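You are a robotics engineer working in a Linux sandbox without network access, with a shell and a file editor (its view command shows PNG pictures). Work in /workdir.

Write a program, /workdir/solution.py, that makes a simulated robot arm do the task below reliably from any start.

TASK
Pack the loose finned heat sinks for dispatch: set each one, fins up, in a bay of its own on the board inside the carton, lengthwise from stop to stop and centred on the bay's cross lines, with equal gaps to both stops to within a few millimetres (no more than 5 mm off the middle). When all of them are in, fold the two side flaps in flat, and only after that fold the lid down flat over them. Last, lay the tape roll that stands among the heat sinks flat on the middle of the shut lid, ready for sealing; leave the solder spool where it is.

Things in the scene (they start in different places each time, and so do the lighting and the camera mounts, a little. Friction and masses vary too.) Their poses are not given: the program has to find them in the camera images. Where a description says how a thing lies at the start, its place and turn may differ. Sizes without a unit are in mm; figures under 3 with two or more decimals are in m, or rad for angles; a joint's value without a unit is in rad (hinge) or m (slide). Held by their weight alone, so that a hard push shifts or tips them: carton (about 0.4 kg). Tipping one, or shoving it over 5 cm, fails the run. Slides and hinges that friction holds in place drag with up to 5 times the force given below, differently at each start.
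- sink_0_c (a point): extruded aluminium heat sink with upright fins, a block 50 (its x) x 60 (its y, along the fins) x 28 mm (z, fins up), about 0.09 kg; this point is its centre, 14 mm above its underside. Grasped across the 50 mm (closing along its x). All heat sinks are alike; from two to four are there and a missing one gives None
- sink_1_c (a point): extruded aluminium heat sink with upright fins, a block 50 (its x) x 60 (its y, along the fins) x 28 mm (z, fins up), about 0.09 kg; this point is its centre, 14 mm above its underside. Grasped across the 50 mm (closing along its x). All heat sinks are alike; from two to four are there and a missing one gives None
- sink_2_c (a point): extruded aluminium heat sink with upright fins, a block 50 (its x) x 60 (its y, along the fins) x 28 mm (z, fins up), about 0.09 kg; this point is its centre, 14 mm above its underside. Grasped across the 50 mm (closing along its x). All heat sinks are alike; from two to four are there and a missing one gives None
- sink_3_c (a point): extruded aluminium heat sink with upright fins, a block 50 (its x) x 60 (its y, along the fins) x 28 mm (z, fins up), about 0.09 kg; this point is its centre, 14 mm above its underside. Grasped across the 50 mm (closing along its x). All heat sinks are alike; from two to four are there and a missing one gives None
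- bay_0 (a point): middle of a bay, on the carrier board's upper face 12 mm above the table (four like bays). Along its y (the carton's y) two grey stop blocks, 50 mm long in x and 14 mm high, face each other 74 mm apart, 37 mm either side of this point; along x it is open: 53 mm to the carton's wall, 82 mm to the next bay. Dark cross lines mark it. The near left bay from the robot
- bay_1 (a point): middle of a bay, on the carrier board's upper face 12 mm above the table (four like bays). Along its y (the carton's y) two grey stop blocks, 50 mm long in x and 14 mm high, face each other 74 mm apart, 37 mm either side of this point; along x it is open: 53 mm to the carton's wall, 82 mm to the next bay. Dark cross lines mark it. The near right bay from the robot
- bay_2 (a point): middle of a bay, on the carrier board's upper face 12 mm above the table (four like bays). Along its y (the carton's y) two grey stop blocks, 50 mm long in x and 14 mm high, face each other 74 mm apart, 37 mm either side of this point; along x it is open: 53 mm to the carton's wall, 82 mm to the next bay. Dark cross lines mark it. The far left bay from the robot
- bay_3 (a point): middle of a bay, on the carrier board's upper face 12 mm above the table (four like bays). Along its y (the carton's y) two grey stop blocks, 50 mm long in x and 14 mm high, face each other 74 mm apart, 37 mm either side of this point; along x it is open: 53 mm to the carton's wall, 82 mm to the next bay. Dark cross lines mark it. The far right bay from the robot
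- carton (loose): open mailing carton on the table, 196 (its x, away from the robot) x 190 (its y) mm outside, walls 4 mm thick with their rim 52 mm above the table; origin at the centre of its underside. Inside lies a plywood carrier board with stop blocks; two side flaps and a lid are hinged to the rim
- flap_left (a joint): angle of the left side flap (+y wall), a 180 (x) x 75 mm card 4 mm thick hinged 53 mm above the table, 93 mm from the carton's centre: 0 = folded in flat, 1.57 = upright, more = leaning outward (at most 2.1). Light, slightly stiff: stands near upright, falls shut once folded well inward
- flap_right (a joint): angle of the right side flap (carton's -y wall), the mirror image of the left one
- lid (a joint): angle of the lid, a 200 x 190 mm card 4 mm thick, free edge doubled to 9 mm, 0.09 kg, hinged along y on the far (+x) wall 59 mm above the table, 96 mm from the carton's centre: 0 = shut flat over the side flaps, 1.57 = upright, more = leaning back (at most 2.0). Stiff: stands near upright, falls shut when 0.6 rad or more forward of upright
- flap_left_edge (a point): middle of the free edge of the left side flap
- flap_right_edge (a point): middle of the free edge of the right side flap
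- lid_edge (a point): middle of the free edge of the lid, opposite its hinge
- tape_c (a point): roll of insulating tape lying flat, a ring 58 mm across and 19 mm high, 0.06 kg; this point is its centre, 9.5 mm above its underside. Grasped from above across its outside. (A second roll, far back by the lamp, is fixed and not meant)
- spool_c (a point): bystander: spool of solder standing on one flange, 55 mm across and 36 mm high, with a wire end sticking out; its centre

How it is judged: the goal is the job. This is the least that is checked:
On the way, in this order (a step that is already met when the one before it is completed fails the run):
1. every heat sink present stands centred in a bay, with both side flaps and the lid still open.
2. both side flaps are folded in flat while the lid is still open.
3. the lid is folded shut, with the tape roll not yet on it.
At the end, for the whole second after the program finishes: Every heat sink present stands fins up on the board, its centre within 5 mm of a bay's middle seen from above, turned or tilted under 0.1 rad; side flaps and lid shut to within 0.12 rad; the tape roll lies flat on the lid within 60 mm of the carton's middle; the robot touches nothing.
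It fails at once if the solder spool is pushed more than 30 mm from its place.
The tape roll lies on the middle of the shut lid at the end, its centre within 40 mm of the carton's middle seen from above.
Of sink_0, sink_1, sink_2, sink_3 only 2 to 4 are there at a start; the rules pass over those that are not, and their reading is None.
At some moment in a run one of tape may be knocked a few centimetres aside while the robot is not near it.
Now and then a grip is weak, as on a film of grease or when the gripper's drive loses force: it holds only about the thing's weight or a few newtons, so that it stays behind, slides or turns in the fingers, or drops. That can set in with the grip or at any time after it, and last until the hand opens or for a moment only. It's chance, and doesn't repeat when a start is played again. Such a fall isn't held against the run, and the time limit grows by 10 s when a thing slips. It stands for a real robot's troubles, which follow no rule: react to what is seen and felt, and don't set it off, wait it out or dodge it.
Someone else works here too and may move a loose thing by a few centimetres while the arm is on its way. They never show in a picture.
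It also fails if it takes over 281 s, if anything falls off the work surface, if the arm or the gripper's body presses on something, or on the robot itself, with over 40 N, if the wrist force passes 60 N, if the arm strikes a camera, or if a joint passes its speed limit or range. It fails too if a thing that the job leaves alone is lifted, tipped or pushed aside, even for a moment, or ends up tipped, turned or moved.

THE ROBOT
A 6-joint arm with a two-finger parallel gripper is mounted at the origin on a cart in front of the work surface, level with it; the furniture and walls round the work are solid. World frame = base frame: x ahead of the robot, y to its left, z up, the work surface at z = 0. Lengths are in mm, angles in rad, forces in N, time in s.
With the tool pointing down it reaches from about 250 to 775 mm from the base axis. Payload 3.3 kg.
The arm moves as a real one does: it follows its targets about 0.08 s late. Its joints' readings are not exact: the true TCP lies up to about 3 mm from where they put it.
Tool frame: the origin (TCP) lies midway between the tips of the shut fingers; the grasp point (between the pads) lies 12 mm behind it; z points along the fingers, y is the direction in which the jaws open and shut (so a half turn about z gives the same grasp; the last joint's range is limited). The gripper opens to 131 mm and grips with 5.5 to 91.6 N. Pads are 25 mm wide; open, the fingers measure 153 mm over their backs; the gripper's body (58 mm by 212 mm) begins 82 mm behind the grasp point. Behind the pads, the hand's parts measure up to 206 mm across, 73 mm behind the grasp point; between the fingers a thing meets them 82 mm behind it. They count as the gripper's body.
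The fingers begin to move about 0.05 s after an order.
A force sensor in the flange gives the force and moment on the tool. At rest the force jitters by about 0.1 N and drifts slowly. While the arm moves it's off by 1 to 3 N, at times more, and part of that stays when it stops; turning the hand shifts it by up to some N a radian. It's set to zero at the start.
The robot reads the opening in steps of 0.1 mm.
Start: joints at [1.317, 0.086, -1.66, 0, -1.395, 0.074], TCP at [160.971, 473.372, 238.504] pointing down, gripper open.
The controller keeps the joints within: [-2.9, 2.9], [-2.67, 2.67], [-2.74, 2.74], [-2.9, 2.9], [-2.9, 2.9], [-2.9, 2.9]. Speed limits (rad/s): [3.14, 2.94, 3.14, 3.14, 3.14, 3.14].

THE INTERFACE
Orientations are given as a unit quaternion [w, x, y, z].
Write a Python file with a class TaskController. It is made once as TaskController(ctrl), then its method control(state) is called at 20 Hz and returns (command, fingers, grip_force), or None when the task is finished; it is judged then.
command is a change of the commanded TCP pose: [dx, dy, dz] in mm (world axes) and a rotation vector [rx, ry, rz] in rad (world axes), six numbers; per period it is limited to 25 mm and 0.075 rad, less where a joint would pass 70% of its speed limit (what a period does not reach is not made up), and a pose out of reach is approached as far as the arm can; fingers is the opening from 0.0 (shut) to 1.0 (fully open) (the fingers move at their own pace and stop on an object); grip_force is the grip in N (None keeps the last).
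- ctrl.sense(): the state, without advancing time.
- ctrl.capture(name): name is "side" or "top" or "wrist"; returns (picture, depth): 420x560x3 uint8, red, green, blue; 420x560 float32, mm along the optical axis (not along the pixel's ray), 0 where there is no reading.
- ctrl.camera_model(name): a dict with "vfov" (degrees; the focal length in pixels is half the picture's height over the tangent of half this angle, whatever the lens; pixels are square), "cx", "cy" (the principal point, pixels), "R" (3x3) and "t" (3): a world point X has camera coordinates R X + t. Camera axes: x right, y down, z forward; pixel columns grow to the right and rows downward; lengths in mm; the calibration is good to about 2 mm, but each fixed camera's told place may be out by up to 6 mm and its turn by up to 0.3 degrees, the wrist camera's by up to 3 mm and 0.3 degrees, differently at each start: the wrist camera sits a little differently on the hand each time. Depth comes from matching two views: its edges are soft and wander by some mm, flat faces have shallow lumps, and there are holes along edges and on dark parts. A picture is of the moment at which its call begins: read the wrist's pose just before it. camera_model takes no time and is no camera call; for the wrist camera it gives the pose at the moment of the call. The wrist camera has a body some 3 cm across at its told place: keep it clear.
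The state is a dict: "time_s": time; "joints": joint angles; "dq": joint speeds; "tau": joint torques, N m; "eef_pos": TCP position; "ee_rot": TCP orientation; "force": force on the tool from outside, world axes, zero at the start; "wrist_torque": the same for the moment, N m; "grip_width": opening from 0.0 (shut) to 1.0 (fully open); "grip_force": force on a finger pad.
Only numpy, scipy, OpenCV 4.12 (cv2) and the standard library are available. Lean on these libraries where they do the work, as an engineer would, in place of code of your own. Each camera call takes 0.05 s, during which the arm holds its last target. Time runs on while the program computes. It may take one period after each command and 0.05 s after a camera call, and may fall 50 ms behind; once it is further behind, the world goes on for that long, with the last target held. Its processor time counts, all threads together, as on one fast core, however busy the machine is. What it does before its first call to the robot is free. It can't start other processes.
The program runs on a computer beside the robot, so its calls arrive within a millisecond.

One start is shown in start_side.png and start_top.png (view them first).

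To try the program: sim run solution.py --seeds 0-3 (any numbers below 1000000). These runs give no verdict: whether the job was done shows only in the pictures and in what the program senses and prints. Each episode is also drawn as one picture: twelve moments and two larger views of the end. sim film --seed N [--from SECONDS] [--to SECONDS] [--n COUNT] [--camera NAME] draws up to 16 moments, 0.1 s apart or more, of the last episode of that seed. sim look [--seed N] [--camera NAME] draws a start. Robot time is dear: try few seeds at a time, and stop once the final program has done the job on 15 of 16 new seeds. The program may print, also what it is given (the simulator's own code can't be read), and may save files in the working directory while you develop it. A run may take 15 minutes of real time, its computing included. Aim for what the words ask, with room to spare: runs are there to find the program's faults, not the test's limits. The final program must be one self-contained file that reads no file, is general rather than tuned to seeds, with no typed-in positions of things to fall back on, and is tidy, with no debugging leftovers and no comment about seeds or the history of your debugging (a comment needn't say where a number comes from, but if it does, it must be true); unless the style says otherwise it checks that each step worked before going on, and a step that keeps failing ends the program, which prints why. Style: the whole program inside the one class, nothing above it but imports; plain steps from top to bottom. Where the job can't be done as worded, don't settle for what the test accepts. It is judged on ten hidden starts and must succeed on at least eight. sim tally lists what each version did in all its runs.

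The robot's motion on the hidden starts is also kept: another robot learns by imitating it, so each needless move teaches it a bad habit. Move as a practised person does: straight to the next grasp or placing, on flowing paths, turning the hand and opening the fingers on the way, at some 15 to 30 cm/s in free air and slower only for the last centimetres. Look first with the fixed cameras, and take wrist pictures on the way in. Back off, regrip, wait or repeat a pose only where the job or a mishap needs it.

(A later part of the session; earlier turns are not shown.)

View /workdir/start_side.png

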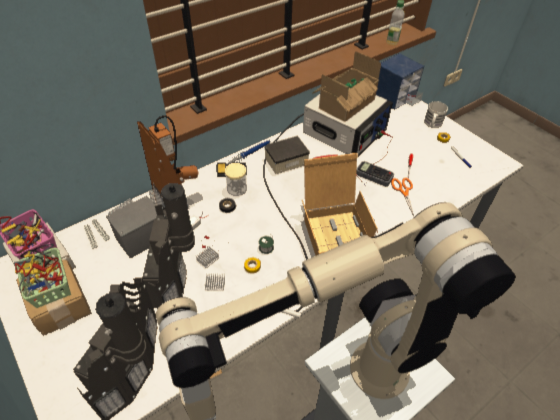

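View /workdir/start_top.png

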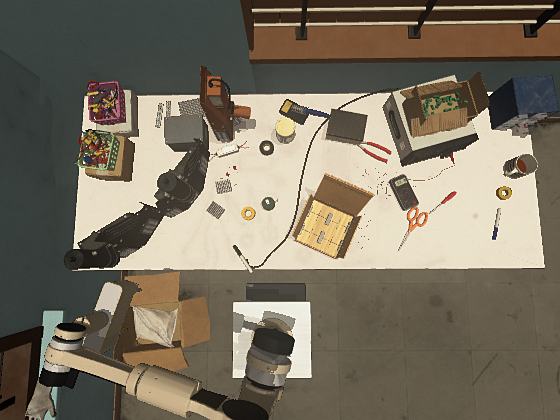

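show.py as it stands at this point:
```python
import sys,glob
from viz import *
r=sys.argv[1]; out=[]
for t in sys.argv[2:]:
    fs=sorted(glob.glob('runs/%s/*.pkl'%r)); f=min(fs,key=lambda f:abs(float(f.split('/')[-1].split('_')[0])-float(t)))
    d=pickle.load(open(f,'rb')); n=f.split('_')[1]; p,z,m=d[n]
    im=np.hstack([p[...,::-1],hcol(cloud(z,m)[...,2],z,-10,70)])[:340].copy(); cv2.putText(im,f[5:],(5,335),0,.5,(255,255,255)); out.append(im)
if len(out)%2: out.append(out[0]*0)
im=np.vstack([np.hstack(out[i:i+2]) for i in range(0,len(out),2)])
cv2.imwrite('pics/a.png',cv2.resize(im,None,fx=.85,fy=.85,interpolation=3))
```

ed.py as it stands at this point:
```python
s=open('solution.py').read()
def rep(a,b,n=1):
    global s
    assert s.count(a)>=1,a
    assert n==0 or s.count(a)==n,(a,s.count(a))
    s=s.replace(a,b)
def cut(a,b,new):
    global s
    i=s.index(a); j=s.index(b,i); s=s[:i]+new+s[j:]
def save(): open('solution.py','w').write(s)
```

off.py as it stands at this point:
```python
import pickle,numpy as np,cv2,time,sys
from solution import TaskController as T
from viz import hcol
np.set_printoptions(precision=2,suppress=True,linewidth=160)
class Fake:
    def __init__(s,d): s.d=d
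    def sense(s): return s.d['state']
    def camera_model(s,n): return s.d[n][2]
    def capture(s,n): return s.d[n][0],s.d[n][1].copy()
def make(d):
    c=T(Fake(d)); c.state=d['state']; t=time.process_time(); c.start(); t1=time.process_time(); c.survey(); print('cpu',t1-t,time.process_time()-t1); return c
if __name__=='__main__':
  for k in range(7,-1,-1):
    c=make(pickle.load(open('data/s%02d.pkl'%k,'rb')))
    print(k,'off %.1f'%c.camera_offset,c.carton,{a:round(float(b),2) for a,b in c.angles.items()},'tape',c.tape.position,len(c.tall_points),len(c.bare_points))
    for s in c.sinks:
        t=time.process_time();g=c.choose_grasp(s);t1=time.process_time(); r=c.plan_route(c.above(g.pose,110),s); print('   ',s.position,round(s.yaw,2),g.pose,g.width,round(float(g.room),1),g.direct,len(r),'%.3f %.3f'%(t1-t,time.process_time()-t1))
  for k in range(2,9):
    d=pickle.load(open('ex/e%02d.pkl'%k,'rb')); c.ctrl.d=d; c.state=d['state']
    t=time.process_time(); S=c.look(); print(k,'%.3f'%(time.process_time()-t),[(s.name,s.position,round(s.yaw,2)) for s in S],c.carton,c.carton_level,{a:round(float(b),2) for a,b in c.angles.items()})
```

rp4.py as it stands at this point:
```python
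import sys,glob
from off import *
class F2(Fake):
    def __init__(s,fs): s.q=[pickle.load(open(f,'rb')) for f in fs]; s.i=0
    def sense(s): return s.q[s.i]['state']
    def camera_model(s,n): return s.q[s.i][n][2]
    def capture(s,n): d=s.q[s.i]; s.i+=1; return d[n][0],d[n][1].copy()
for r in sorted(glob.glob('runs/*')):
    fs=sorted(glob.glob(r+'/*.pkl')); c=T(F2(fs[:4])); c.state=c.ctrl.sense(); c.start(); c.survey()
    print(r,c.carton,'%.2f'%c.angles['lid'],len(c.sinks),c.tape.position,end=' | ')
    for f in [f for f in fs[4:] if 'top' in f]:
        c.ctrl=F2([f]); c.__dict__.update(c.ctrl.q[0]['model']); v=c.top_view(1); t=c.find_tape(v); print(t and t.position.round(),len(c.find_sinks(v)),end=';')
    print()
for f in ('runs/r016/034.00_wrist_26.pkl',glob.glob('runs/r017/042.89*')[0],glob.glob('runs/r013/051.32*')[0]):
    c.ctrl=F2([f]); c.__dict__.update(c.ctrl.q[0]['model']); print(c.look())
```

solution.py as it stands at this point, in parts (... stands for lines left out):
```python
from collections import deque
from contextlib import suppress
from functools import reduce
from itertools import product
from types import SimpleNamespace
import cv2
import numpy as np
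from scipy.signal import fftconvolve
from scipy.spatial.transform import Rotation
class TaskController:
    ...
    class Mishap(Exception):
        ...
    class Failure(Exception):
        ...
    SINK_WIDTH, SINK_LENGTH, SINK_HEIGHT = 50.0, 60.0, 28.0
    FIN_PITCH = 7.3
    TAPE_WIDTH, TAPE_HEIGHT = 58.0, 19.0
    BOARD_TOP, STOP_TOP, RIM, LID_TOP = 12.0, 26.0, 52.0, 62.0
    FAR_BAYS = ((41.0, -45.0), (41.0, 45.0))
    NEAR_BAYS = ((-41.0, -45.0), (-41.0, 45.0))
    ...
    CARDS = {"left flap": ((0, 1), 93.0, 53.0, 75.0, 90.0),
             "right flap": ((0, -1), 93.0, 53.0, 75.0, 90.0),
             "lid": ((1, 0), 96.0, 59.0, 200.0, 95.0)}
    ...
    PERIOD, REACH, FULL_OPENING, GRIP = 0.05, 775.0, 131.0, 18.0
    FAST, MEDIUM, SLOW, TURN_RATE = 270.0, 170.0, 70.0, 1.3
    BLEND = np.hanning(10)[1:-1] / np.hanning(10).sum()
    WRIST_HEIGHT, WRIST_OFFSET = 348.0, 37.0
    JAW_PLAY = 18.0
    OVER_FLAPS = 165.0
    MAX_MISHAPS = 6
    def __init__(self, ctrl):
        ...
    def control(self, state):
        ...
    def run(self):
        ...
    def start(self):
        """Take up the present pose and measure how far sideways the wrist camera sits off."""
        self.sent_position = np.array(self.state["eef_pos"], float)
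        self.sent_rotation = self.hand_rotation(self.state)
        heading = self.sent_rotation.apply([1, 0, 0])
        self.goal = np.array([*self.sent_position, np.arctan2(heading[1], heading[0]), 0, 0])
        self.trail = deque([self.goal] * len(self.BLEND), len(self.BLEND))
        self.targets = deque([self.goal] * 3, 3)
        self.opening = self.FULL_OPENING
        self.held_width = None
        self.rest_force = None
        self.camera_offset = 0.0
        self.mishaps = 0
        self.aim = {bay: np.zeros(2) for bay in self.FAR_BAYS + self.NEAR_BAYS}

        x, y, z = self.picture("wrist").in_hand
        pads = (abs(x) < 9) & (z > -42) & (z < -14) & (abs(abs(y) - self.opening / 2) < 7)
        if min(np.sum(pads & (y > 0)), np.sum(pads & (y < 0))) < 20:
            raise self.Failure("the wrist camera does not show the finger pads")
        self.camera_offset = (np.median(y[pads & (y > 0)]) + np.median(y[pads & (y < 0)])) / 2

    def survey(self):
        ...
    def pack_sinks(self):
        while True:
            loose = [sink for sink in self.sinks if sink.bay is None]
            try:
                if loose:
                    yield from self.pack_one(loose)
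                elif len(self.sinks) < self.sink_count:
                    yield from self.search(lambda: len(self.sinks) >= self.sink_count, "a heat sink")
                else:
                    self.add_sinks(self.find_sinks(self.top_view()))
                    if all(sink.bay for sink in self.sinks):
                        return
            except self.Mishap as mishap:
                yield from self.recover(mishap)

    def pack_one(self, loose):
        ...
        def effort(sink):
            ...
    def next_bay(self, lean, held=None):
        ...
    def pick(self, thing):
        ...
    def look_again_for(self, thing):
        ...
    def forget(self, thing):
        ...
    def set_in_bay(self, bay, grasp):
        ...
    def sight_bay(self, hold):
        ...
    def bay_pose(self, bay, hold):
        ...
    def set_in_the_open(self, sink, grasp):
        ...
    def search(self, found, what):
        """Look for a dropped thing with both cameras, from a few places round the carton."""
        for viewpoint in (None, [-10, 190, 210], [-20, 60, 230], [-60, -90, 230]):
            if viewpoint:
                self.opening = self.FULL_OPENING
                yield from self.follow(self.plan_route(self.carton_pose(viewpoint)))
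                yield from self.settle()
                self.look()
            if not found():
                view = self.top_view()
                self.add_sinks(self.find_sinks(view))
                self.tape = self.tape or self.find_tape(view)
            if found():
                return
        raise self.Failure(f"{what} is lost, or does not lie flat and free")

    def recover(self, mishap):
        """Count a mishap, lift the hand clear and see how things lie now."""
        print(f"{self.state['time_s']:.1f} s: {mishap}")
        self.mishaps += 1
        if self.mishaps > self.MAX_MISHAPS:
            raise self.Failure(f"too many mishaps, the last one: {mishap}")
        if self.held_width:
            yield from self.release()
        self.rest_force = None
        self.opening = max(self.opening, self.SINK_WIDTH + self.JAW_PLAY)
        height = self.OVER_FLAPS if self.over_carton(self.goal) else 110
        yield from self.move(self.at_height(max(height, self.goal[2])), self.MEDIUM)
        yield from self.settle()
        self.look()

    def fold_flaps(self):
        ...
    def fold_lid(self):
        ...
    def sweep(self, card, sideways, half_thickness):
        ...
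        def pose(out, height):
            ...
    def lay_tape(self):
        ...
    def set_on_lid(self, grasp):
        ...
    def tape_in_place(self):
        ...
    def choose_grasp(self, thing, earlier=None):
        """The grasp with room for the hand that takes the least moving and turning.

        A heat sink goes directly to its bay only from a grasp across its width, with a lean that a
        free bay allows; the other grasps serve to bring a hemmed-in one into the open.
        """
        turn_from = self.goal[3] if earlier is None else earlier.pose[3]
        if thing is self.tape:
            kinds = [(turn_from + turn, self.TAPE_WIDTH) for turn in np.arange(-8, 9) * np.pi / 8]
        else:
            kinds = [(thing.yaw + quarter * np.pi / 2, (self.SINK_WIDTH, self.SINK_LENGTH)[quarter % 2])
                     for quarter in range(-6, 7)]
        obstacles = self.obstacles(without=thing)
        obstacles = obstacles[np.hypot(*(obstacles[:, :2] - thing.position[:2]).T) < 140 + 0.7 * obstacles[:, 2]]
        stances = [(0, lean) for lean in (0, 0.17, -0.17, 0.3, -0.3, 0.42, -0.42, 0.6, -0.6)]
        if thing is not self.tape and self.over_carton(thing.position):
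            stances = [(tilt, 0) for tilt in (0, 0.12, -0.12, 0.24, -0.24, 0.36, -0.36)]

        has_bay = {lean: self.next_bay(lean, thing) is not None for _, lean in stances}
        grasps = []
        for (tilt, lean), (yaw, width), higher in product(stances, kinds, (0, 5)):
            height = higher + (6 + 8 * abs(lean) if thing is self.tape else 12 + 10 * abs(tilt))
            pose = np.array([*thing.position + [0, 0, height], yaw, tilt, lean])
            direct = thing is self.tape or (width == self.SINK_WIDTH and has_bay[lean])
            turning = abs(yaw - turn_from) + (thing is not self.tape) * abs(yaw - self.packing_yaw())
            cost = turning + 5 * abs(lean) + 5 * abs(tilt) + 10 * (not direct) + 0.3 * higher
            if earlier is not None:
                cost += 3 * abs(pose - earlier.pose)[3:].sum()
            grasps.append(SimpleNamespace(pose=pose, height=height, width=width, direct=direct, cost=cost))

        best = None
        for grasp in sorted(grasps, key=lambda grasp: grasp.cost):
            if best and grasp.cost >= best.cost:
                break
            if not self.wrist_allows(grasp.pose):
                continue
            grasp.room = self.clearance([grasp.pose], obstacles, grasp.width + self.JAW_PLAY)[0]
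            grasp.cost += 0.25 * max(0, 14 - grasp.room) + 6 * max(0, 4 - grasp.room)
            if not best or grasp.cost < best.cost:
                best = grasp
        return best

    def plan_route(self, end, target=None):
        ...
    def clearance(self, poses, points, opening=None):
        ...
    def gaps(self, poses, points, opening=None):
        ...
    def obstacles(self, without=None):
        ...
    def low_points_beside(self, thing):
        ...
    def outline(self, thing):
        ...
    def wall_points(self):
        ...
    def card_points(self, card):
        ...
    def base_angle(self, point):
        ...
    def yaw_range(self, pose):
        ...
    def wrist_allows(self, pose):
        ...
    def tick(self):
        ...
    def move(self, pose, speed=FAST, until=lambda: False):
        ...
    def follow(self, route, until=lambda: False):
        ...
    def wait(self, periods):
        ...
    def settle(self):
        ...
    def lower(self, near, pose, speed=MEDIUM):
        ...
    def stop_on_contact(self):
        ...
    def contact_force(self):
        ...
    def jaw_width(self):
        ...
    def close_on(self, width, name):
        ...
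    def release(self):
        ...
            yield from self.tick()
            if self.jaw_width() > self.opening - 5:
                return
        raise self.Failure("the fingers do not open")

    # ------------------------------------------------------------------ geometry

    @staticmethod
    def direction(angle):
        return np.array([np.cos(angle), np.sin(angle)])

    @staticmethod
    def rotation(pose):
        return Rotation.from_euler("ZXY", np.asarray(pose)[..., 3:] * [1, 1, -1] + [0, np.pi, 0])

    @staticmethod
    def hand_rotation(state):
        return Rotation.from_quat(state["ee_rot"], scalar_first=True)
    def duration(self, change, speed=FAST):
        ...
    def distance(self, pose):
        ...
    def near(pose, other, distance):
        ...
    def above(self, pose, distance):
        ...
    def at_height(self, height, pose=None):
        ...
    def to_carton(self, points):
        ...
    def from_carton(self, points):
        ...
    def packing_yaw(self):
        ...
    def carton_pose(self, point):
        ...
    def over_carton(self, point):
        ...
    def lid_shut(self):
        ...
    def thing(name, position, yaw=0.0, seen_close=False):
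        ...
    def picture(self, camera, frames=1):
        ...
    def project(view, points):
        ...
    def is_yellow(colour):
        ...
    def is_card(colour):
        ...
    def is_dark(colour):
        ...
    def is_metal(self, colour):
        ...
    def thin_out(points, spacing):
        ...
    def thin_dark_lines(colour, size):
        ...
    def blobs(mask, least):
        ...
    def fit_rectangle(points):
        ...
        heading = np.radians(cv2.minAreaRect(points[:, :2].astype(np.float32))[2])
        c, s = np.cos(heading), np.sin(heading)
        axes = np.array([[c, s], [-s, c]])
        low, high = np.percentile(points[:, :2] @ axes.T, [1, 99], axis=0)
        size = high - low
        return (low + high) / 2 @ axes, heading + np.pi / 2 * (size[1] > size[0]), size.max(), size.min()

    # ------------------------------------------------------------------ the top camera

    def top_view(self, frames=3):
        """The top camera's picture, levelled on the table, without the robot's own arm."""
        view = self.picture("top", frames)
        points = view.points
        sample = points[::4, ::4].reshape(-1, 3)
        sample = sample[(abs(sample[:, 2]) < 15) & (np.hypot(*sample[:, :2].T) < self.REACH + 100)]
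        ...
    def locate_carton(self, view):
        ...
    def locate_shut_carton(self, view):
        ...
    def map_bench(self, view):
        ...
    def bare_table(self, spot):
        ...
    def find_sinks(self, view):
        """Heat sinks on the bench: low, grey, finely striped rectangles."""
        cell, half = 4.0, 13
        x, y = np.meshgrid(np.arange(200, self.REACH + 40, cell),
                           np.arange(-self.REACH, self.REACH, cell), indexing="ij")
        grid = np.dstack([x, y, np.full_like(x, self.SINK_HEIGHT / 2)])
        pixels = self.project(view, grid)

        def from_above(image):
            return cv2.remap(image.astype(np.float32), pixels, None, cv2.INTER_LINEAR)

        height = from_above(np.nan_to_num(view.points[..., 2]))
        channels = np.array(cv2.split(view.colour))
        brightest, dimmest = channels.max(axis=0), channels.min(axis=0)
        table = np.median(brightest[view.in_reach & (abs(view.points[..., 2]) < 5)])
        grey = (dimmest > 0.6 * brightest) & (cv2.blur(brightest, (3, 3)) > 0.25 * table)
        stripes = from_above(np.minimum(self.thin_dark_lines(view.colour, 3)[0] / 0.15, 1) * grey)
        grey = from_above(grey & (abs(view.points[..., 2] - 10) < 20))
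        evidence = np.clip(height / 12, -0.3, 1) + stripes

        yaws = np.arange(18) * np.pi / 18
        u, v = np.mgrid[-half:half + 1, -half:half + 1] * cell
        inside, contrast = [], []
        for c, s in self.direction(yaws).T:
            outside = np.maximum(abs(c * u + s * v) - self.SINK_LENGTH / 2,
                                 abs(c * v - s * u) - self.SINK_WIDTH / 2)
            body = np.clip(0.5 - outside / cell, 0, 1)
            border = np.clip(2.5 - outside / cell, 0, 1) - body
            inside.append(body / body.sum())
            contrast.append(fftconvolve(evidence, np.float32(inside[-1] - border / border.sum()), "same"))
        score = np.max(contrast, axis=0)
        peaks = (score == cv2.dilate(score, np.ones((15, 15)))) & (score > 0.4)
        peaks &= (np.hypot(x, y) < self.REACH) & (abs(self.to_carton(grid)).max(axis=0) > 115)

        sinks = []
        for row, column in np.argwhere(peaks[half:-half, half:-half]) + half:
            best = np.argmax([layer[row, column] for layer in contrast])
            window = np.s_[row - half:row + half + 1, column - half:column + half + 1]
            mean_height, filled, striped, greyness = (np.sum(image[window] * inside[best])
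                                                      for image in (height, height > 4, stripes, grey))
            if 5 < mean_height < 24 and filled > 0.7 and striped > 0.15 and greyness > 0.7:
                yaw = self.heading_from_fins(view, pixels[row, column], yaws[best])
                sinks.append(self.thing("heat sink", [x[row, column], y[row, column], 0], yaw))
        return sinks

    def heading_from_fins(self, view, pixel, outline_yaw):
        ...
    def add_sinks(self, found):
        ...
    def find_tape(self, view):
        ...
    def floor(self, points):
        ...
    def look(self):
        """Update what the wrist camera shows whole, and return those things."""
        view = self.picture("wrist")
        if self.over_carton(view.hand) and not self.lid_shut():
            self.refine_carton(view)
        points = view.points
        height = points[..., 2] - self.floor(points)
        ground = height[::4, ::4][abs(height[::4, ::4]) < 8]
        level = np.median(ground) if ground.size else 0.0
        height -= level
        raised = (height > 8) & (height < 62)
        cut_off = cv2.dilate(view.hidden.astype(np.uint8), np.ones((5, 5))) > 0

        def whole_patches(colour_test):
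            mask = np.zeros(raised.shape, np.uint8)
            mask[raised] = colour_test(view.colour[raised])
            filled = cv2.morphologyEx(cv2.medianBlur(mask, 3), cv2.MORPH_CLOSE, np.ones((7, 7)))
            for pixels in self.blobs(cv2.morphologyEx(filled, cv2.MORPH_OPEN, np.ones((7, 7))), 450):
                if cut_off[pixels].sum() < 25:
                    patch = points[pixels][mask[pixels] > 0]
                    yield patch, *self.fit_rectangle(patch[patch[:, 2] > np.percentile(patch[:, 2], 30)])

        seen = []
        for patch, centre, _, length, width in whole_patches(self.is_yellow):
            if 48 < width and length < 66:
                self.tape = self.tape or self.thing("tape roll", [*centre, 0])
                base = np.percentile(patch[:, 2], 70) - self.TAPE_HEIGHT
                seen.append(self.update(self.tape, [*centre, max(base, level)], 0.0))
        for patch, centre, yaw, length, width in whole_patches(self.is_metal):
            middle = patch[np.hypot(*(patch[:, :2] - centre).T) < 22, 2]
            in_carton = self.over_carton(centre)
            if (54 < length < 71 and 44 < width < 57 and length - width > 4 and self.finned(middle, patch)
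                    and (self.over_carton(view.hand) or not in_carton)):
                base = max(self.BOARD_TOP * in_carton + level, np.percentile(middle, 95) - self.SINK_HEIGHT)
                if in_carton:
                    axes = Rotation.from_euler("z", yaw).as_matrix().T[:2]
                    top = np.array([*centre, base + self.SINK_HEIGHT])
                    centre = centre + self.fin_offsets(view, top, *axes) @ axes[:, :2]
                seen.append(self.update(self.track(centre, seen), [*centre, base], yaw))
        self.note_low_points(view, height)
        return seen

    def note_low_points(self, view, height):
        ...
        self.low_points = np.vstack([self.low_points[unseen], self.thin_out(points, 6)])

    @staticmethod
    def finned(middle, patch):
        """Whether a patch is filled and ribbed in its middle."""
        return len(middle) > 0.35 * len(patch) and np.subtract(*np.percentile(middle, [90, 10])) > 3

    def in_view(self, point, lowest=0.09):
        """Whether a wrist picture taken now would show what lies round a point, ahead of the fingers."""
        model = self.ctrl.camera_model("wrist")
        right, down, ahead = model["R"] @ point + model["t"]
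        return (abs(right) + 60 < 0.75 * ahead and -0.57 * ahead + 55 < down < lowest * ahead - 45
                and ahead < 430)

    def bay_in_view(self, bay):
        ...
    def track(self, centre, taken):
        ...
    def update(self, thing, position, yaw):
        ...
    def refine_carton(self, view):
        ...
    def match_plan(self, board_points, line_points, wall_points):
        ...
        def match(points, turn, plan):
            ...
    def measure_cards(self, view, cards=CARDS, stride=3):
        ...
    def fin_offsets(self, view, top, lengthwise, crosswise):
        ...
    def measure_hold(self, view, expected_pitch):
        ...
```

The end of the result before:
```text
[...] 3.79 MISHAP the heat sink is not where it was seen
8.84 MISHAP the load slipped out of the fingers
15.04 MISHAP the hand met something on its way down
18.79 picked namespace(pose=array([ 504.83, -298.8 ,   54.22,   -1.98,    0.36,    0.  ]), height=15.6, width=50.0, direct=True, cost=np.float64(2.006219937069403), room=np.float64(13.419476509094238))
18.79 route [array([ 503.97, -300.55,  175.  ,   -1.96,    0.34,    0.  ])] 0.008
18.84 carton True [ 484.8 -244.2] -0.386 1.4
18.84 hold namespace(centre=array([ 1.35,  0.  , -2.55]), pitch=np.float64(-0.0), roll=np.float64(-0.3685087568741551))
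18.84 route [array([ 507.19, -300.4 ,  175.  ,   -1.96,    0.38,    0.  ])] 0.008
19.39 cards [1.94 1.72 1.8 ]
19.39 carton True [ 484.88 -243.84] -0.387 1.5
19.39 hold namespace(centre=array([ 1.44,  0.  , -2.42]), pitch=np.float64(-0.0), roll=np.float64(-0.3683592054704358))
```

```bash
cd /workdir && for r in r019 r020; do tail -14 runs/$r/traj.txt | cut -d' ' -f1-10,14-18; echo; done; cat runs/r020/log.txt | tail -40 | cut -c1-250; python3 show.py r020 14.0 17.5 18.84 19.39
```

View /workdir/pics/a.png

```text
44.458 483.438 -194.242 162.922 483.124 -194.118 138.117 -1.776 0.339 0.0 -1.191 2.017 0.082 54.609 17.015
44.508 484.785 -194.228 158.461 483.224 -194.07 125.498 -1.776 0.34 0.0 -0.667 1.27 2.98 54.609 17.024
44.558 486.274 -194.628 149.059 483.224 -194.07 113.998 -1.776 0.34 0.0 1.461 0.883 0.739 54.609 17.019
44.608 485.903 -194.747 135.974 483.224 -194.07 104.007 -1.776 0.34 0.0 0.216 1.954 -0.518 54.609 17.008
44.658 484.394 -194.526 122.06 483.223 -194.071 95.182 -1.776 0.34 0.0 0.301 -1.408 -2.671 54.609 17.0
44.758 481.099 -193.112 101.913 483.216 -194.072 87.0 -1.776 0.34 0.0 -0.835 1.559 -2.976 54.609 16.997
44.808 482.004 -193.398 97.054 483.2 -194.074 79.0 -1.776 0.34 0.0 -0.508 0.124 0.171 54.609 17.009
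44.858 483.863 -194.093 91.542 483.172 -194.078 71.118 -1.776 0.34 0.0 0.396 0.54 0.329 54.609 17.011
44.908 484.566 -194.322 84.348 483.137 -194.083 63.648 -1.776 0.34 0.0 -0.433 1.058 0.635 54.609 17.008
44.958 484.369 -194.219 76.207 483.103 -194.087 56.929 -1.776 0.34 0.0 -1.472 1.109 0.094 54.609 17.006
45.008 483.97 -194.017 68.031 483.075 -194.091 51.179 -1.776 0.34 0.0 -0.197 0.691 0.106 54.609 17.003
45.058 483.586 -193.837 60.441 483.059 -194.094 46.399 -1.776 0.34 0.0 -0.067 1.547 -0.861 54.609 17.002
45.108 483.339 -193.699 53.837 483.052 -194.095 42.369 -1.776 0.34 0.0 0.161 1.023 -0.641 54.609 17.002
45.158 483.984 -193.93 48.95 483.984 -193.93 49.95 -1.776 0.34 0.0 -13.438 6.777 54.609 54.609 23.126

19.192 508.202 -299.098 164.673 507.109 -300.402 138.117 -1.957 0.379 0.0 1.954 1.067 1.36 53.728 17.149
19.242 510.581 -300.28 161.124 507.193 -300.398 125.498 -1.957 0.38 0.0 3.096 -0.33 4.064 53.728 17.156
19.292 511.657 -300.912 152.249 507.193 -300.398 113.998 -1.957 0.38 0.0 4.336 -0.1 4.632 53.728 17.152
19.342 511.163 -300.627 139.491 507.193 -300.398 104.007 -1.957 0.38 0.0 3.09 0.637 1.992 53.728 17.142
19.392 509.974 -299.918 125.65 507.193 -300.392 95.127 -1.957 0.38 0.0 3.025 1.615 -0.441 53.728 17.134
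19.492 507.331 -298.451 105.292 507.195 -300.366 86.694 -1.957 0.38 0.0 1.628 0.222 -0.924 53.728 17.132
19.542 508.088 -299.069 100.202 507.198 -300.31 78.261 -1.957 0.38 0.0 1.461 -0.148 0.256 53.728 17.143
19.592 509.627 -300.076 94.409 507.204 -300.226 69.978 -1.957 0.38 0.0 3.451 -0.527 0.48 53.728 17.144
19.642 510.207 -300.433 86.884 507.21 -300.132 62.34 -1.957 0.38 0.0 3.568 -0.437 0.971 53.728 17.142
19.692 509.997 -300.33 78.295 507.215 -300.048 55.777 -1.957 0.38 0.0 2.805 -1.579 -0.155 53.728 17.139
19.742 509.511 -300.076 69.704 507.218 -299.992 50.447 -1.957 0.38 0.0 1.884 0.119 -0.467 53.728 17.136
19.792 509.06 -299.853 61.952 507.22 -299.966 46.166 -1.957 0.38 0.0 3.133 0.556 -0.073 53.728 17.135
19.842 508.744 -299.693 55.335 507.22 -299.96 42.494 -1.957 0.38 0.0 2.329 0.222 -0.818 53.728 17.135
19.892 509.762 -300.349 51.503 509.762 -300.349 52.503 -1.957 0.38 0.0 -23.283 17.215 86.91 54.231 45.968

8.69 route [array([ 502.65, -299.59,  175.  ,   -1.96,    0.34,    0.  ])] 0.008
8.84 MISHAP the load slipped out of the fingers
9.29 cards [1.94 1.73 1.81]
9.29 carton True [ 484.49 -243.36] -0.386 1.4
9.29 look [ 522.04 -269.31  177.96] []
9.29 route [array([ 533.91, -142.41,  175.  ,   -1.74,    0.19,    0.  ]), array([660.81, -12.89, 128.69,  -1.45,   0.  ,   0.  ])] 0.024
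10.74 look [656.86 -16.25 124.34] [('h', array([661.08, -10.72,   1.57]), 1.68, None, '')]
11.09 look [661.92 -11.71  77.12] [('h', array([661.23, -11.36,   1.66]), 1.65, None, '')]
11.99 close [661.23 -11.36  13.66  -1.49   0.     0.  ]
12.24 closed 49.82753468516543
12.59 picked namespace(pose=array([661.23, -11.36,  13.66,  -1.49,   0.  ,   0.  ]), height=12, width=50.0, direct=True, cost=np.float64(0.5772923724365082), room=np.float64(43.10234451293945))
12.59 route [array([ 554.31, -102.73,  175.  ,   -1.68,    0.14,    0.  ]), array([ 503.62, -299.73,  175.  ,   -1.96,    0.34,    0.  ])] 0.024
13.84 carton True [ 484.49 -243.36] -0.386 1.4
13.84 hold namespace(centre=array([ 1.43,  0.  , -1.77]), pitch=np.float64(-0.0), roll=0.0)
13.84 route [array([ 504.09, -298.37,  175.  ,   -1.96,    0.34,    0.  ])] 0.010
14.49 cards [1.94 1.72 1.81]
14.49 carton True [ 484.9  -243.92] -0.386 1.4
14.49 hold namespace(centre=array([ 1.26,  0.  , -1.7 ]), pitch=np.float64(-0.0), roll=0.0)
15.04 MISHAP the hand met something on its way down
15.04 release [ 506.96 -299.57   57.98   -1.96    0.32    0.  ] [ 1.03 -0.64 -2.95] [ 7.74  0.5  23.57]
16.24 cards [1.94 1.72 1.81]
16.24 carton True [ 484.89 -243.65] -0.385 1.3
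16.24 look [ 506.62 -299.01  164.78] [('h', array([ 505.95, -298.35,   37.59]), 1.18, None, array([ 40.04, -42.8 ]))]
16.24 route [array([ 468.49, -282.91,  160.82,   -1.96,    0.36,    0.  ])] 0.012
16.69 cards [1.94 1.72 1.8 ]
16.69 carton True [ 484.8  -243.97] -0.386 1.2
16.69 look [ 477.71 -287.4   155.66] [('h', array([ 505.77, -298.75,   37.39]), 1.17, None, array([ 40.05, -42.87]))]
17.04 cards [1.94 1.73 1.8 ]
17.04 carton True [ 484.8 -244.2] -0.386 1.4
17.04 look [ 486.45 -292.78  112.87] [('h', array([ 504.83, -298.8 ,   38.62]), 1.16, None, array([ 39.11, -43.05]))]
17.94 close [ 504.83 -298.8    54.22   -1.98    0.36    0.  ]
18.14 closed 53.7281750266809
18.79 picked namespace(pose=array([ 504.83, -298.8 ,   54.22,   -1.98,    0.36,    0.  ]), height=15.6, width=50.0, direct=True, cost=np.float64(2.006219937069403), room=np.float64(13.419476509094238))
18.79 route [array([ 503.97, -300.55,  175.  ,   -1.96,    0.34,    0.  ])] 0.008
18.84 carton True [ 484.8 -244.2] -0.386 1.4
18.84 hold namespace(centre=array([ 1.35,  0.  , -2.55]), pitch=np.float64(-0.0), roll=np.float64(-0.3685087568741551))
18.84 route [array([ 507.19, -300.4 ,  175.  ,   -1.96,    0.38,    0.  ])] 0.008
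19.39 cards [1.94 1.72 1.8 ]
19.39 carton True [ 484.88 -243.84] -0.387 1.5
19.39 hold namespace(centre=array([ 1.44,  0.  , -2.42]), pitch=np.float64(-0.0), roll=np.float64(-0.3683592054704358))
```

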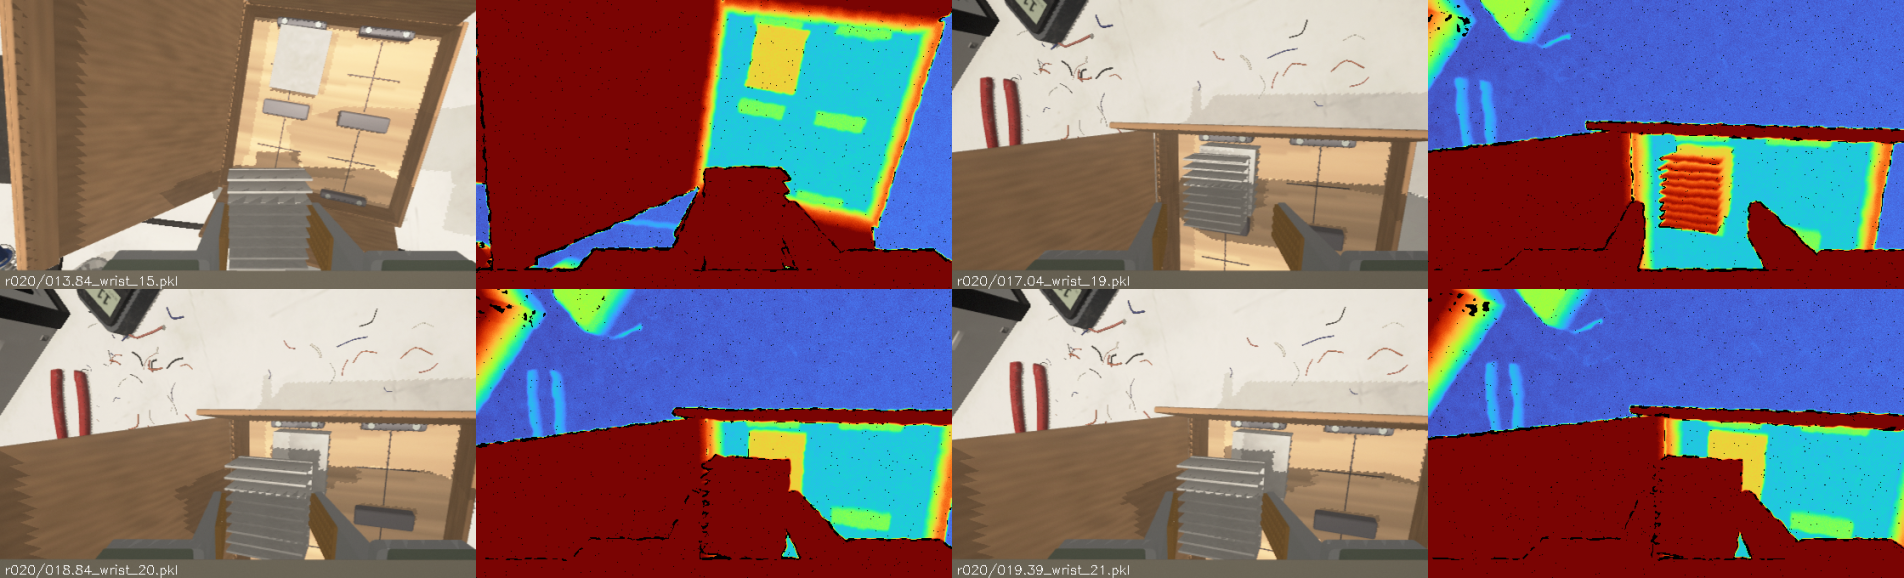

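```bash
cd /workdir && head -14 runs/r020/log.txt | cut -c1-260; ls runs/r020 | head -14; python3 show.py r020 1.5 2.2 2.8 3.75
```

View /workdir/pics/a.png

```text
0.00 cards [1.85 1.8  1.8 ]
0.00 survey [ 491.3  -242.75   -0.37] {'left flap': np.float64(1.8527335469264692), 'right flap': np.float64(1.8001402925426178), 'lid': np.float64(1.7952600522752757)} [(array([476.,  81.,   0.]), np.float64(1.66)), (array([524., 177.,   0.]), np.float64(0.31
0.00 route [array([476.  ,  81.  , 127.  ,  -1.48,   0.  ,   0.  ])] 0.004
2.19 look [407.3  164.95 152.62] [('h', array([468.  ,  75.15,   0.88]), 1.66, None, ''), ('h', array([499.72, 146.11,   0.88]), 0.31, None, '')]
2.19 route [array([468.  ,  75.15, 127.88,  -1.48,   0.  ,   0.  ])] 0.004
2.69 look [464.18  83.17 125.69] [('h', array([663.22, -14.83,   1.08]), 1.66, None, ''), ('h', array([669.6 ,  85.02,   1.08]), 1.41, None, '')]
3.04 look [469.79  76.83  76.23] []
3.79 look [468.01  75.77 119.36] [('h', array([663.18, -15.3 ,   1.15]), 1.66, None, ''), ('h', array([669.59,  85.05,   1.15]), 1.39, None, '')]
3.79 MISHAP the heat sink is not where it was seen
4.29 look [467.94  75.37 120.08] [('h', array([663.35, -14.89,   1.17]), 1.64, None, ''), ('h', array([669.88,  84.94,   1.17]), 1.38, None, '')]
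4.29 route [array([669.88,  84.94, 128.17,  -1.76,   0.  ,   0.  ])] 0.004
5.34 look [664.33  84.89 123.94] [('h', array([660.36, -12.74,   1.61]), 1.67, None, ''), ('h', array([668.84,  88.2 ,   1.61]), 1.39, None, '')]
5.69 look [670.7   85.03  76.91] [('h', array([660.81, -12.89,   1.69]), 1.69, None, ''), ('h', array([668.86,  87.72,   1.69]), 1.38, None, '')]
6.59 close [668.86  87.72  13.69  -1.76   0.     0.  ]
000.00_wrist_0.pkl
000.14_top_1.pkl
000.14_top_2.pkl
000.14_top_3.pkl
002.19_wrist_4.pkl
002.69_wrist_5.pkl
003.04_wrist_6.pkl
003.79_wrist_7.pkl
004.29_wrist_8.pkl
005.34_wrist_9.pkl
005.69_wrist_10.pkl
008.69_wrist_11.pkl
009.29_wrist_12.pkl
010.74_wrist_13.pkl
```

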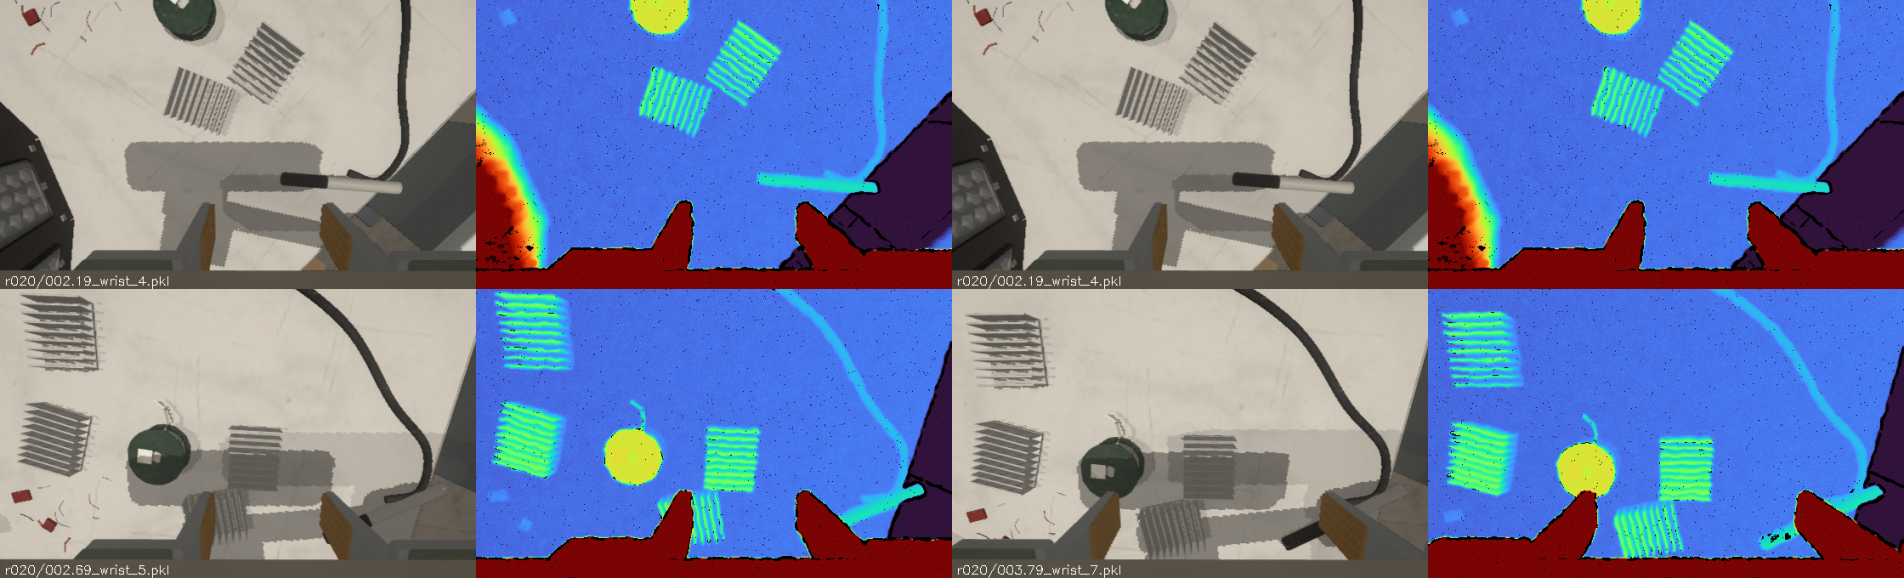

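```bash
cd /workdir && cp solution.py before13.py && cat > p13.py <<'EOF'
from ed import *
rep('''                if loose:
                    yield from self.pack_one(loose)
                elif len(self.sinks) < self.sink_count:
                    yield from self.search(lambda: len(self.sinks) >= self.sink_count, "a heat sink")
                else:''','''                if len(self.sinks) < self.sink_count:
                    yield from self.search(lambda: len(self.sinks) >= self.sink_count, "a heat sink")
                elif loose:
                    yield from self.pack_one(loose)
                else:''')
cut('''        for viewpoint in (None, [-10, 190, 210]''','''            if not found():
                view = self.top_view()''','''        viewpoints = [[-10, 190, 210], [-20, 60, 230], [-60, -90, 230]]
        viewpoints.sort(key=lambda viewpoint: self.distance(self.carton_pose(viewpoint)))
        for viewpoint in (None, *viewpoints):
            if viewpoint:
                self.opening = self.FULL_OPENING
                yield from self.follow(self.plan_route(self.carton_pose(viewpoint)))
                yield from self.settle()
                self.look()
''')
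rep('is lost, or does not lie flat and free','is lost, or lies overturned or askew')
rep('for tilt in (0, 0.12, -0.12, 0.24, -0.24, 0.36, -0.36)]','for tilt in (0, 0.12, -0.12, 0.24, -0.24, 0.36, -0.36, 0.48, -0.48)]')
# top camera
cut('''        u, v = np.mgrid[-half:half + 1, -half:half + 1] * cell
        inside, contrast''','''        score = np.max(contrast''','''        inside, border = self.sink_masks(cell, half, yaws)
        contrast = [fftconvolve(evidence, mask, "same") for mask in inside - border]
''')
rep('& (score > 0.4)','& (score > 0.55)')
rep('if 5 < mean_height < 24 and filled > 0.7 and striped > 0.15 and greyness > 0.7:','if 3 < mean_height < 24 and filled > 0.5 and striped > 0.15 and greyness > 0.78:')
rep('''    # ------------------------------------------------------------------ the top camera
''','''    def sink_masks(self, cell, half, yaws):
        """For each yaw, averaging weights over a heat sink's plan and over a border round it."""
        u, v = np.mgrid[-half:half + 1, -half:half + 1] * cell
        c, s = self.direction(yaws)[..., None, None]
        outside = np.maximum(abs(c * u + s * v) - self.SINK_LENGTH / 2, abs(c * v - s * u) - self.SINK_WIDTH / 2)
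        body = np.clip(0.5 - outside / cell, 0, 1)
        border = np.clip(0.5 + (8 - outside) / cell, 0, 1) - body
        return [np.float32(mask / mask.sum(axis=(1, 2), keepdims=True)) for mask in (body, border)]

    # ------------------------------------------------------------------ the top camera
''')
cut('''        def whole_patches(colour_test):''','''        seen = []
        for patch''','''        def whole_patches(colour_test, may_touch=False):
            mask = np.zeros(raised.shape, np.uint8)
            mask[raised] = colour_test(view.colour[raised])
            filled = cv2.morphologyEx(cv2.medianBlur(mask, 3), cv2.MORPH_CLOSE, np.ones((7, 7)))
            for pixels in self.blobs(cv2.morphologyEx(filled, cv2.MORPH_OPEN, np.ones((7, 7))), 450):
                blob, cut = (image[pixels][mask[pixels] > 0] for image in (points, cut_off))
                for part in self.separate(blob) if may_touch else [slice(None)]:
                    if cut[part].sum() < 20:
                        patch = blob[part]
                        yield patch, *self.fit_rectangle(patch[patch[:, 2] >= np.percentile(patch[:, 2], 30)])

''')
rep('in whole_patches(self.is_metal):','in whole_patches(self.is_metal, may_touch=True):')
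rep('''            middle = patch[np.hypot(*(patch[:, :2] - centre).T) < 22, 2]
''','''            middle = patch[np.hypot(*(patch[:, :2] - centre).T) < 22]
''')
rep('''                base = max(self.BOARD_TOP * in_carton + level, np.percentile(middle, 95) - self.SINK_HEIGHT)
''','''                base = np.percentile(middle[:, 2], 95) - self.SINK_HEIGHT
                base = max(base, self.BOARD_TOP * in_carton + level)
''')
cut('''    @staticmethod
    def finned(''','''    def in_view(''','''    def separate(self, blob):
        """Select the points of each heat sink in a blob, cutting apart those that touch."""
        _, _, length, width = self.fit_rectangle(blob[::3])
        if length < self.SINK_LENGTH + 11 and width < self.SINK_WIDTH + 7:
            return [slice(None)]
        if length > 4 * self.SINK_LENGTH or width < self.SINK_WIDTH - 6:
            return []
        cell, corner = 3.0, blob[:, :2].min(axis=0)
        cells = np.rint((blob[:, :2] - corner) / cell).astype(int)
        plan = np.zeros(cells.max(axis=0) + 1, np.float32)
        plan[tuple(cells.T)] = 1
        yaws = np.arange(36) * np.pi / 36
        inside, border = self.sink_masks(cell, 16, yaws)
        scores = fftconvolve(np.broadcast_to(plan, (len(yaws), *plan.shape)), inside - 0.7 * border, "same", (1, 2))
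        score = scores.max(axis=0)
        parts = []
        for peak in np.argwhere((score == cv2.dilate(score, np.ones((21, 21)))) & (score > 0.65)):
            c, s = self.direction(yaws[scores[:, peak[0], peak[1]].argmax()])
            x, y = (blob[:, :2] - corner - peak * cell).T
            parts.append((abs(c * x + s * y) < self.SINK_LENGTH / 2 + 3) & (abs(c * y - s * x) < self.SINK_WIDTH / 2 + 3))
        return parts

    @staticmethod
    def finned(middle, patch):
        """Whether a patch is filled and ribbed in its middle."""
        if len(middle) < 0.35 * len(patch):
            return False
        offsets = middle - middle.mean(axis=0)
        slopes = np.linalg.lstsq(offsets[:, :2], offsets[:, 2], rcond=None)[0]
        return np.ptp(np.percentile(offsets[:, 2] - offsets[:, :2] @ slopes, [10, 90])) > 3

''')
save()
EOF
python3 p13.py && cat > rp6.py <<'EOF'
import sys,glob,time,importlib
from off import *
import before13
def run(T,d):
    c=T(Fake(d)); c.__dict__.update(d['model']); c.carton=c.carton.copy(); c.angles=dict(c.angles); c.state=d['state']; c.sinks=[];c.tape=None;c.sink_count=0;c.low_points=np.zeros((0,3)); c.carton_exact=False
    t=time.process_time(); S=c.look(); return S,time.process_time()-t
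ts=[];same=0
for f in sorted(glob.glob('runs/r0*/*wrist*')):
    d=pickle.load(open(f,'rb'))
    if d['model']['held_width'] or d['model']['carton'] is None: continue
    A,ta=run(before13.TaskController,d); B,tb=run(T,d); ts.append((ta,tb))
    lost=[a for a in A if not any(np.linalg.norm(a.position-b.position)<1 for b in B)]
    new=[b for b in B if not any(np.linalg.norm(a.position-b.position)<1 for a in A)]
    same+=len(A)-len(lost)
    if lost or new: print(f[5:16],'z%.0f'%d['state']['eef_pos'][2],'lost',[(a.name[0],a.position) for a in lost],'new',[(a.name[0],a.position,round(a.yaw,2)) for a in new])
print(same,np.mean(ts,0)*1e3,np.max(ts,0)*1e3)
EOF
python3 rp6.py; python3 rp4.py 2>&1 | cut -c1-200
```

```text
r003/009.63 z167 lost [('h', array([ 450.55, -220.96,   11.17]))] new []
r003/015.43 z166 lost [('h', array([ 448.22, -220.96,   11.21]))] new []
r005/023.65 z95 lost [('h', array([ 486.19, -298.77,   11.73]))] new []
r009/010.15 z167 lost [('h', array([ 482.37, -198.56,   10.88]))] new []
r011/026.43 z74 lost [('t', array([455.74, 138.79,   1.37]))] new []
r017/008.72 z64 lost [('h', array([674.66, 177.65,  -1.21]))] new []
r018/008.98 z120 lost [] new [('h', array([550.37,  16.71,   3.98]), np.float64(0.2))]
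r019/016.61 z165 lost [('h', array([ 393.69, -268.63,   23.38]))] new []
r019/017.21 z153 lost [('h', array([ 393.74, -269.61,   23.38]))] new []
r019/017.56 z105 lost [('h', array([ 391.29, -267.26,   23.57]))] new []
r020/002.69 z126 lost [] new [('h', array([468.68,  77.7 ,   1.08]), np.float64(1.64))]
r020/004.29 z120 lost [] new [('h', array([469.19,  77.37,   1.17]), np.float64(1.66))]
631 [53.62 51.07] [195.97 142.11]
runs/r000 [ 428.4  -213.73   -0.16] 1.81 3 [561.04 130.25   0.  ] | [561. 130.   0.] 0;[561. 130.   0.] 0;[561. 130.   0.] 0;[561. 130.   0.] 0;[561. 132.   0.] 0;[561. 131.   0.] 0;[531.  95.   0.] 0
runs/r001 [ 443.65 -327.77   -0.41] 1.77 4 [647.91 163.05   0.  ] | 
runs/r002 [ 479.53 -249.48   -0.42] 1.84 2 [399.57 302.34   0.  ] | [400. 303.   0.] 0;[400. 302.   0.] 0;[398. 303.   0.] 0;[400. 302.   0.] 0;None 0;
runs/r003 [ 405.84 -266.73   -0.27] 1.79 4 [457.06 135.3    0.  ] | 
runs/r004 [ 405.98 -264.93   -0.28] 1.80 4 [457.11 135.37   0.  ] | 
runs/r005 [ 443.65 -327.77   -0.41] 1.77 4 [647.91 163.05   0.  ] | 
runs/r006 [ 447.17 -294.44   -0.36] 1.74 2 [541.26 119.29   0.  ] | [541. 119.   0.] 0;[541. 119.   0.] 0;[541. 119.   0.] 0;[541. 119.   0.] 0;[607. 103.   0.] 0;[ 362. -310.   62.] 0;
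runs/r007 [ 405.84 -266.73   -0.27] 1.79 4 [457.06 135.3    0.  ] | [457. 135.   0.] 0;[457. 135.   0.] 0;[457. 135.   0.] 0;[411. 131.   0.] 0;[410. 131.   0.] 0;
runs/r008 [ 443.65 -327.77   -0.41] 1.77 4 [647.91 163.05   0.  ] | 
runs/r009 [ 439.83 -224.22   -0.38] 1.71 4 [446.03  41.16   0.  ] | [392.  58.   0.] 0;[392.  58.   0.] 0;[393.  58.   0.] 1;[392.  58.   0.] 0;[392.  58.   0.] 0;None 0;
runs/r010 [ 452.54 -252.87   -0.33] 1.85 3 [434.87 238.41   0.  ] | [436. 282.   0.] 0;[437. 282.   0.] 0;[438. 284.   0.] 1;[438. 282.   0.] 0;[436. 282.   0.] 0;None 0;
runs/r011 [ 405.84 -266.73   -0.27] 1.79 4 [457.06 135.3    0.  ] | [457. 135.   0.] 0;[457. 135.   0.] 0;[457. 136.   0.] 0;[410. 132.   0.] 0;None 0;
runs/r012 [ 439.92 -225.31   -0.37] 1.71 4 [445.95  40.98   0.  ] | [393.  58.   0.] 0;[392.  58.   0.] 0;[392.  58.   0.] 0;[393.  58.   0.] 0;None 0;
runs/r013 [ 443.65 -327.77   -0.41] 1.77 4 [647.91 163.05   0.  ] | [648. 163.   0.] 0;[647. 163.   0.] 0;[647. 163.   0.] 0;[648. 163.   0.] 0;None 0;
runs/r014 [ 415.25 -224.18   -0.21] 1.76 4 [568.61 123.73   0.  ] | [591. 163.   0.] 0;[592. 163.   0.] 0;[592. 162.   0.] 0;[592. 162.   0.] 0;None 0;
runs/r015 [ 444.47 -251.12   -0.41] 1.71 3 [462.1  166.68   0.  ] | 
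runs/r016 [ 485.14 -229.99   -0.21] 1.73 2 [482.12 301.91   0.  ] | [482. 302.   0.] 0;[483. 301.   0.] 0;[482. 302.   0.] 0;[482. 302.   0.] 0;None 0;[ 465. -153.   62.] 0;[ 466. -155.   62.] 0;[ 467
runs/r017 [ 461.25 -236.94   -0.44] 1.83 2 [500.44 219.19   0.  ] | [501. 219.   0.] 0;[501. 220.   0.] 0;[501. 220.   0.] 0;[487. 254.   0.] 0;None 0;[ 456. -149.   62.] 0;[ 455. -150.   62.] 0;[ 456
runs/r018 [ 416.16 -309.63   -0.4 ] 1.74 4 [529.75 190.56   0.  ] | 
runs/r019 [ 438.86 -223.55   -0.21] 1.80 4 [525.18 246.03   0.  ] | 
runs/r020 [ 491.3  -242.75   -0.37] 1.80 4 [332.14 334.41   0.  ] | 
[namespace(name='tape roll', position=array([ 460.45, -153.51,   64.3 ]), yaw=0.0, bay=None, seen_close=True)]
[]
[namespace(name='tape roll', position=array([ 433.45, -322.22,   63.15]), yaw=0.0, bay=None, seen_close=True)]
```

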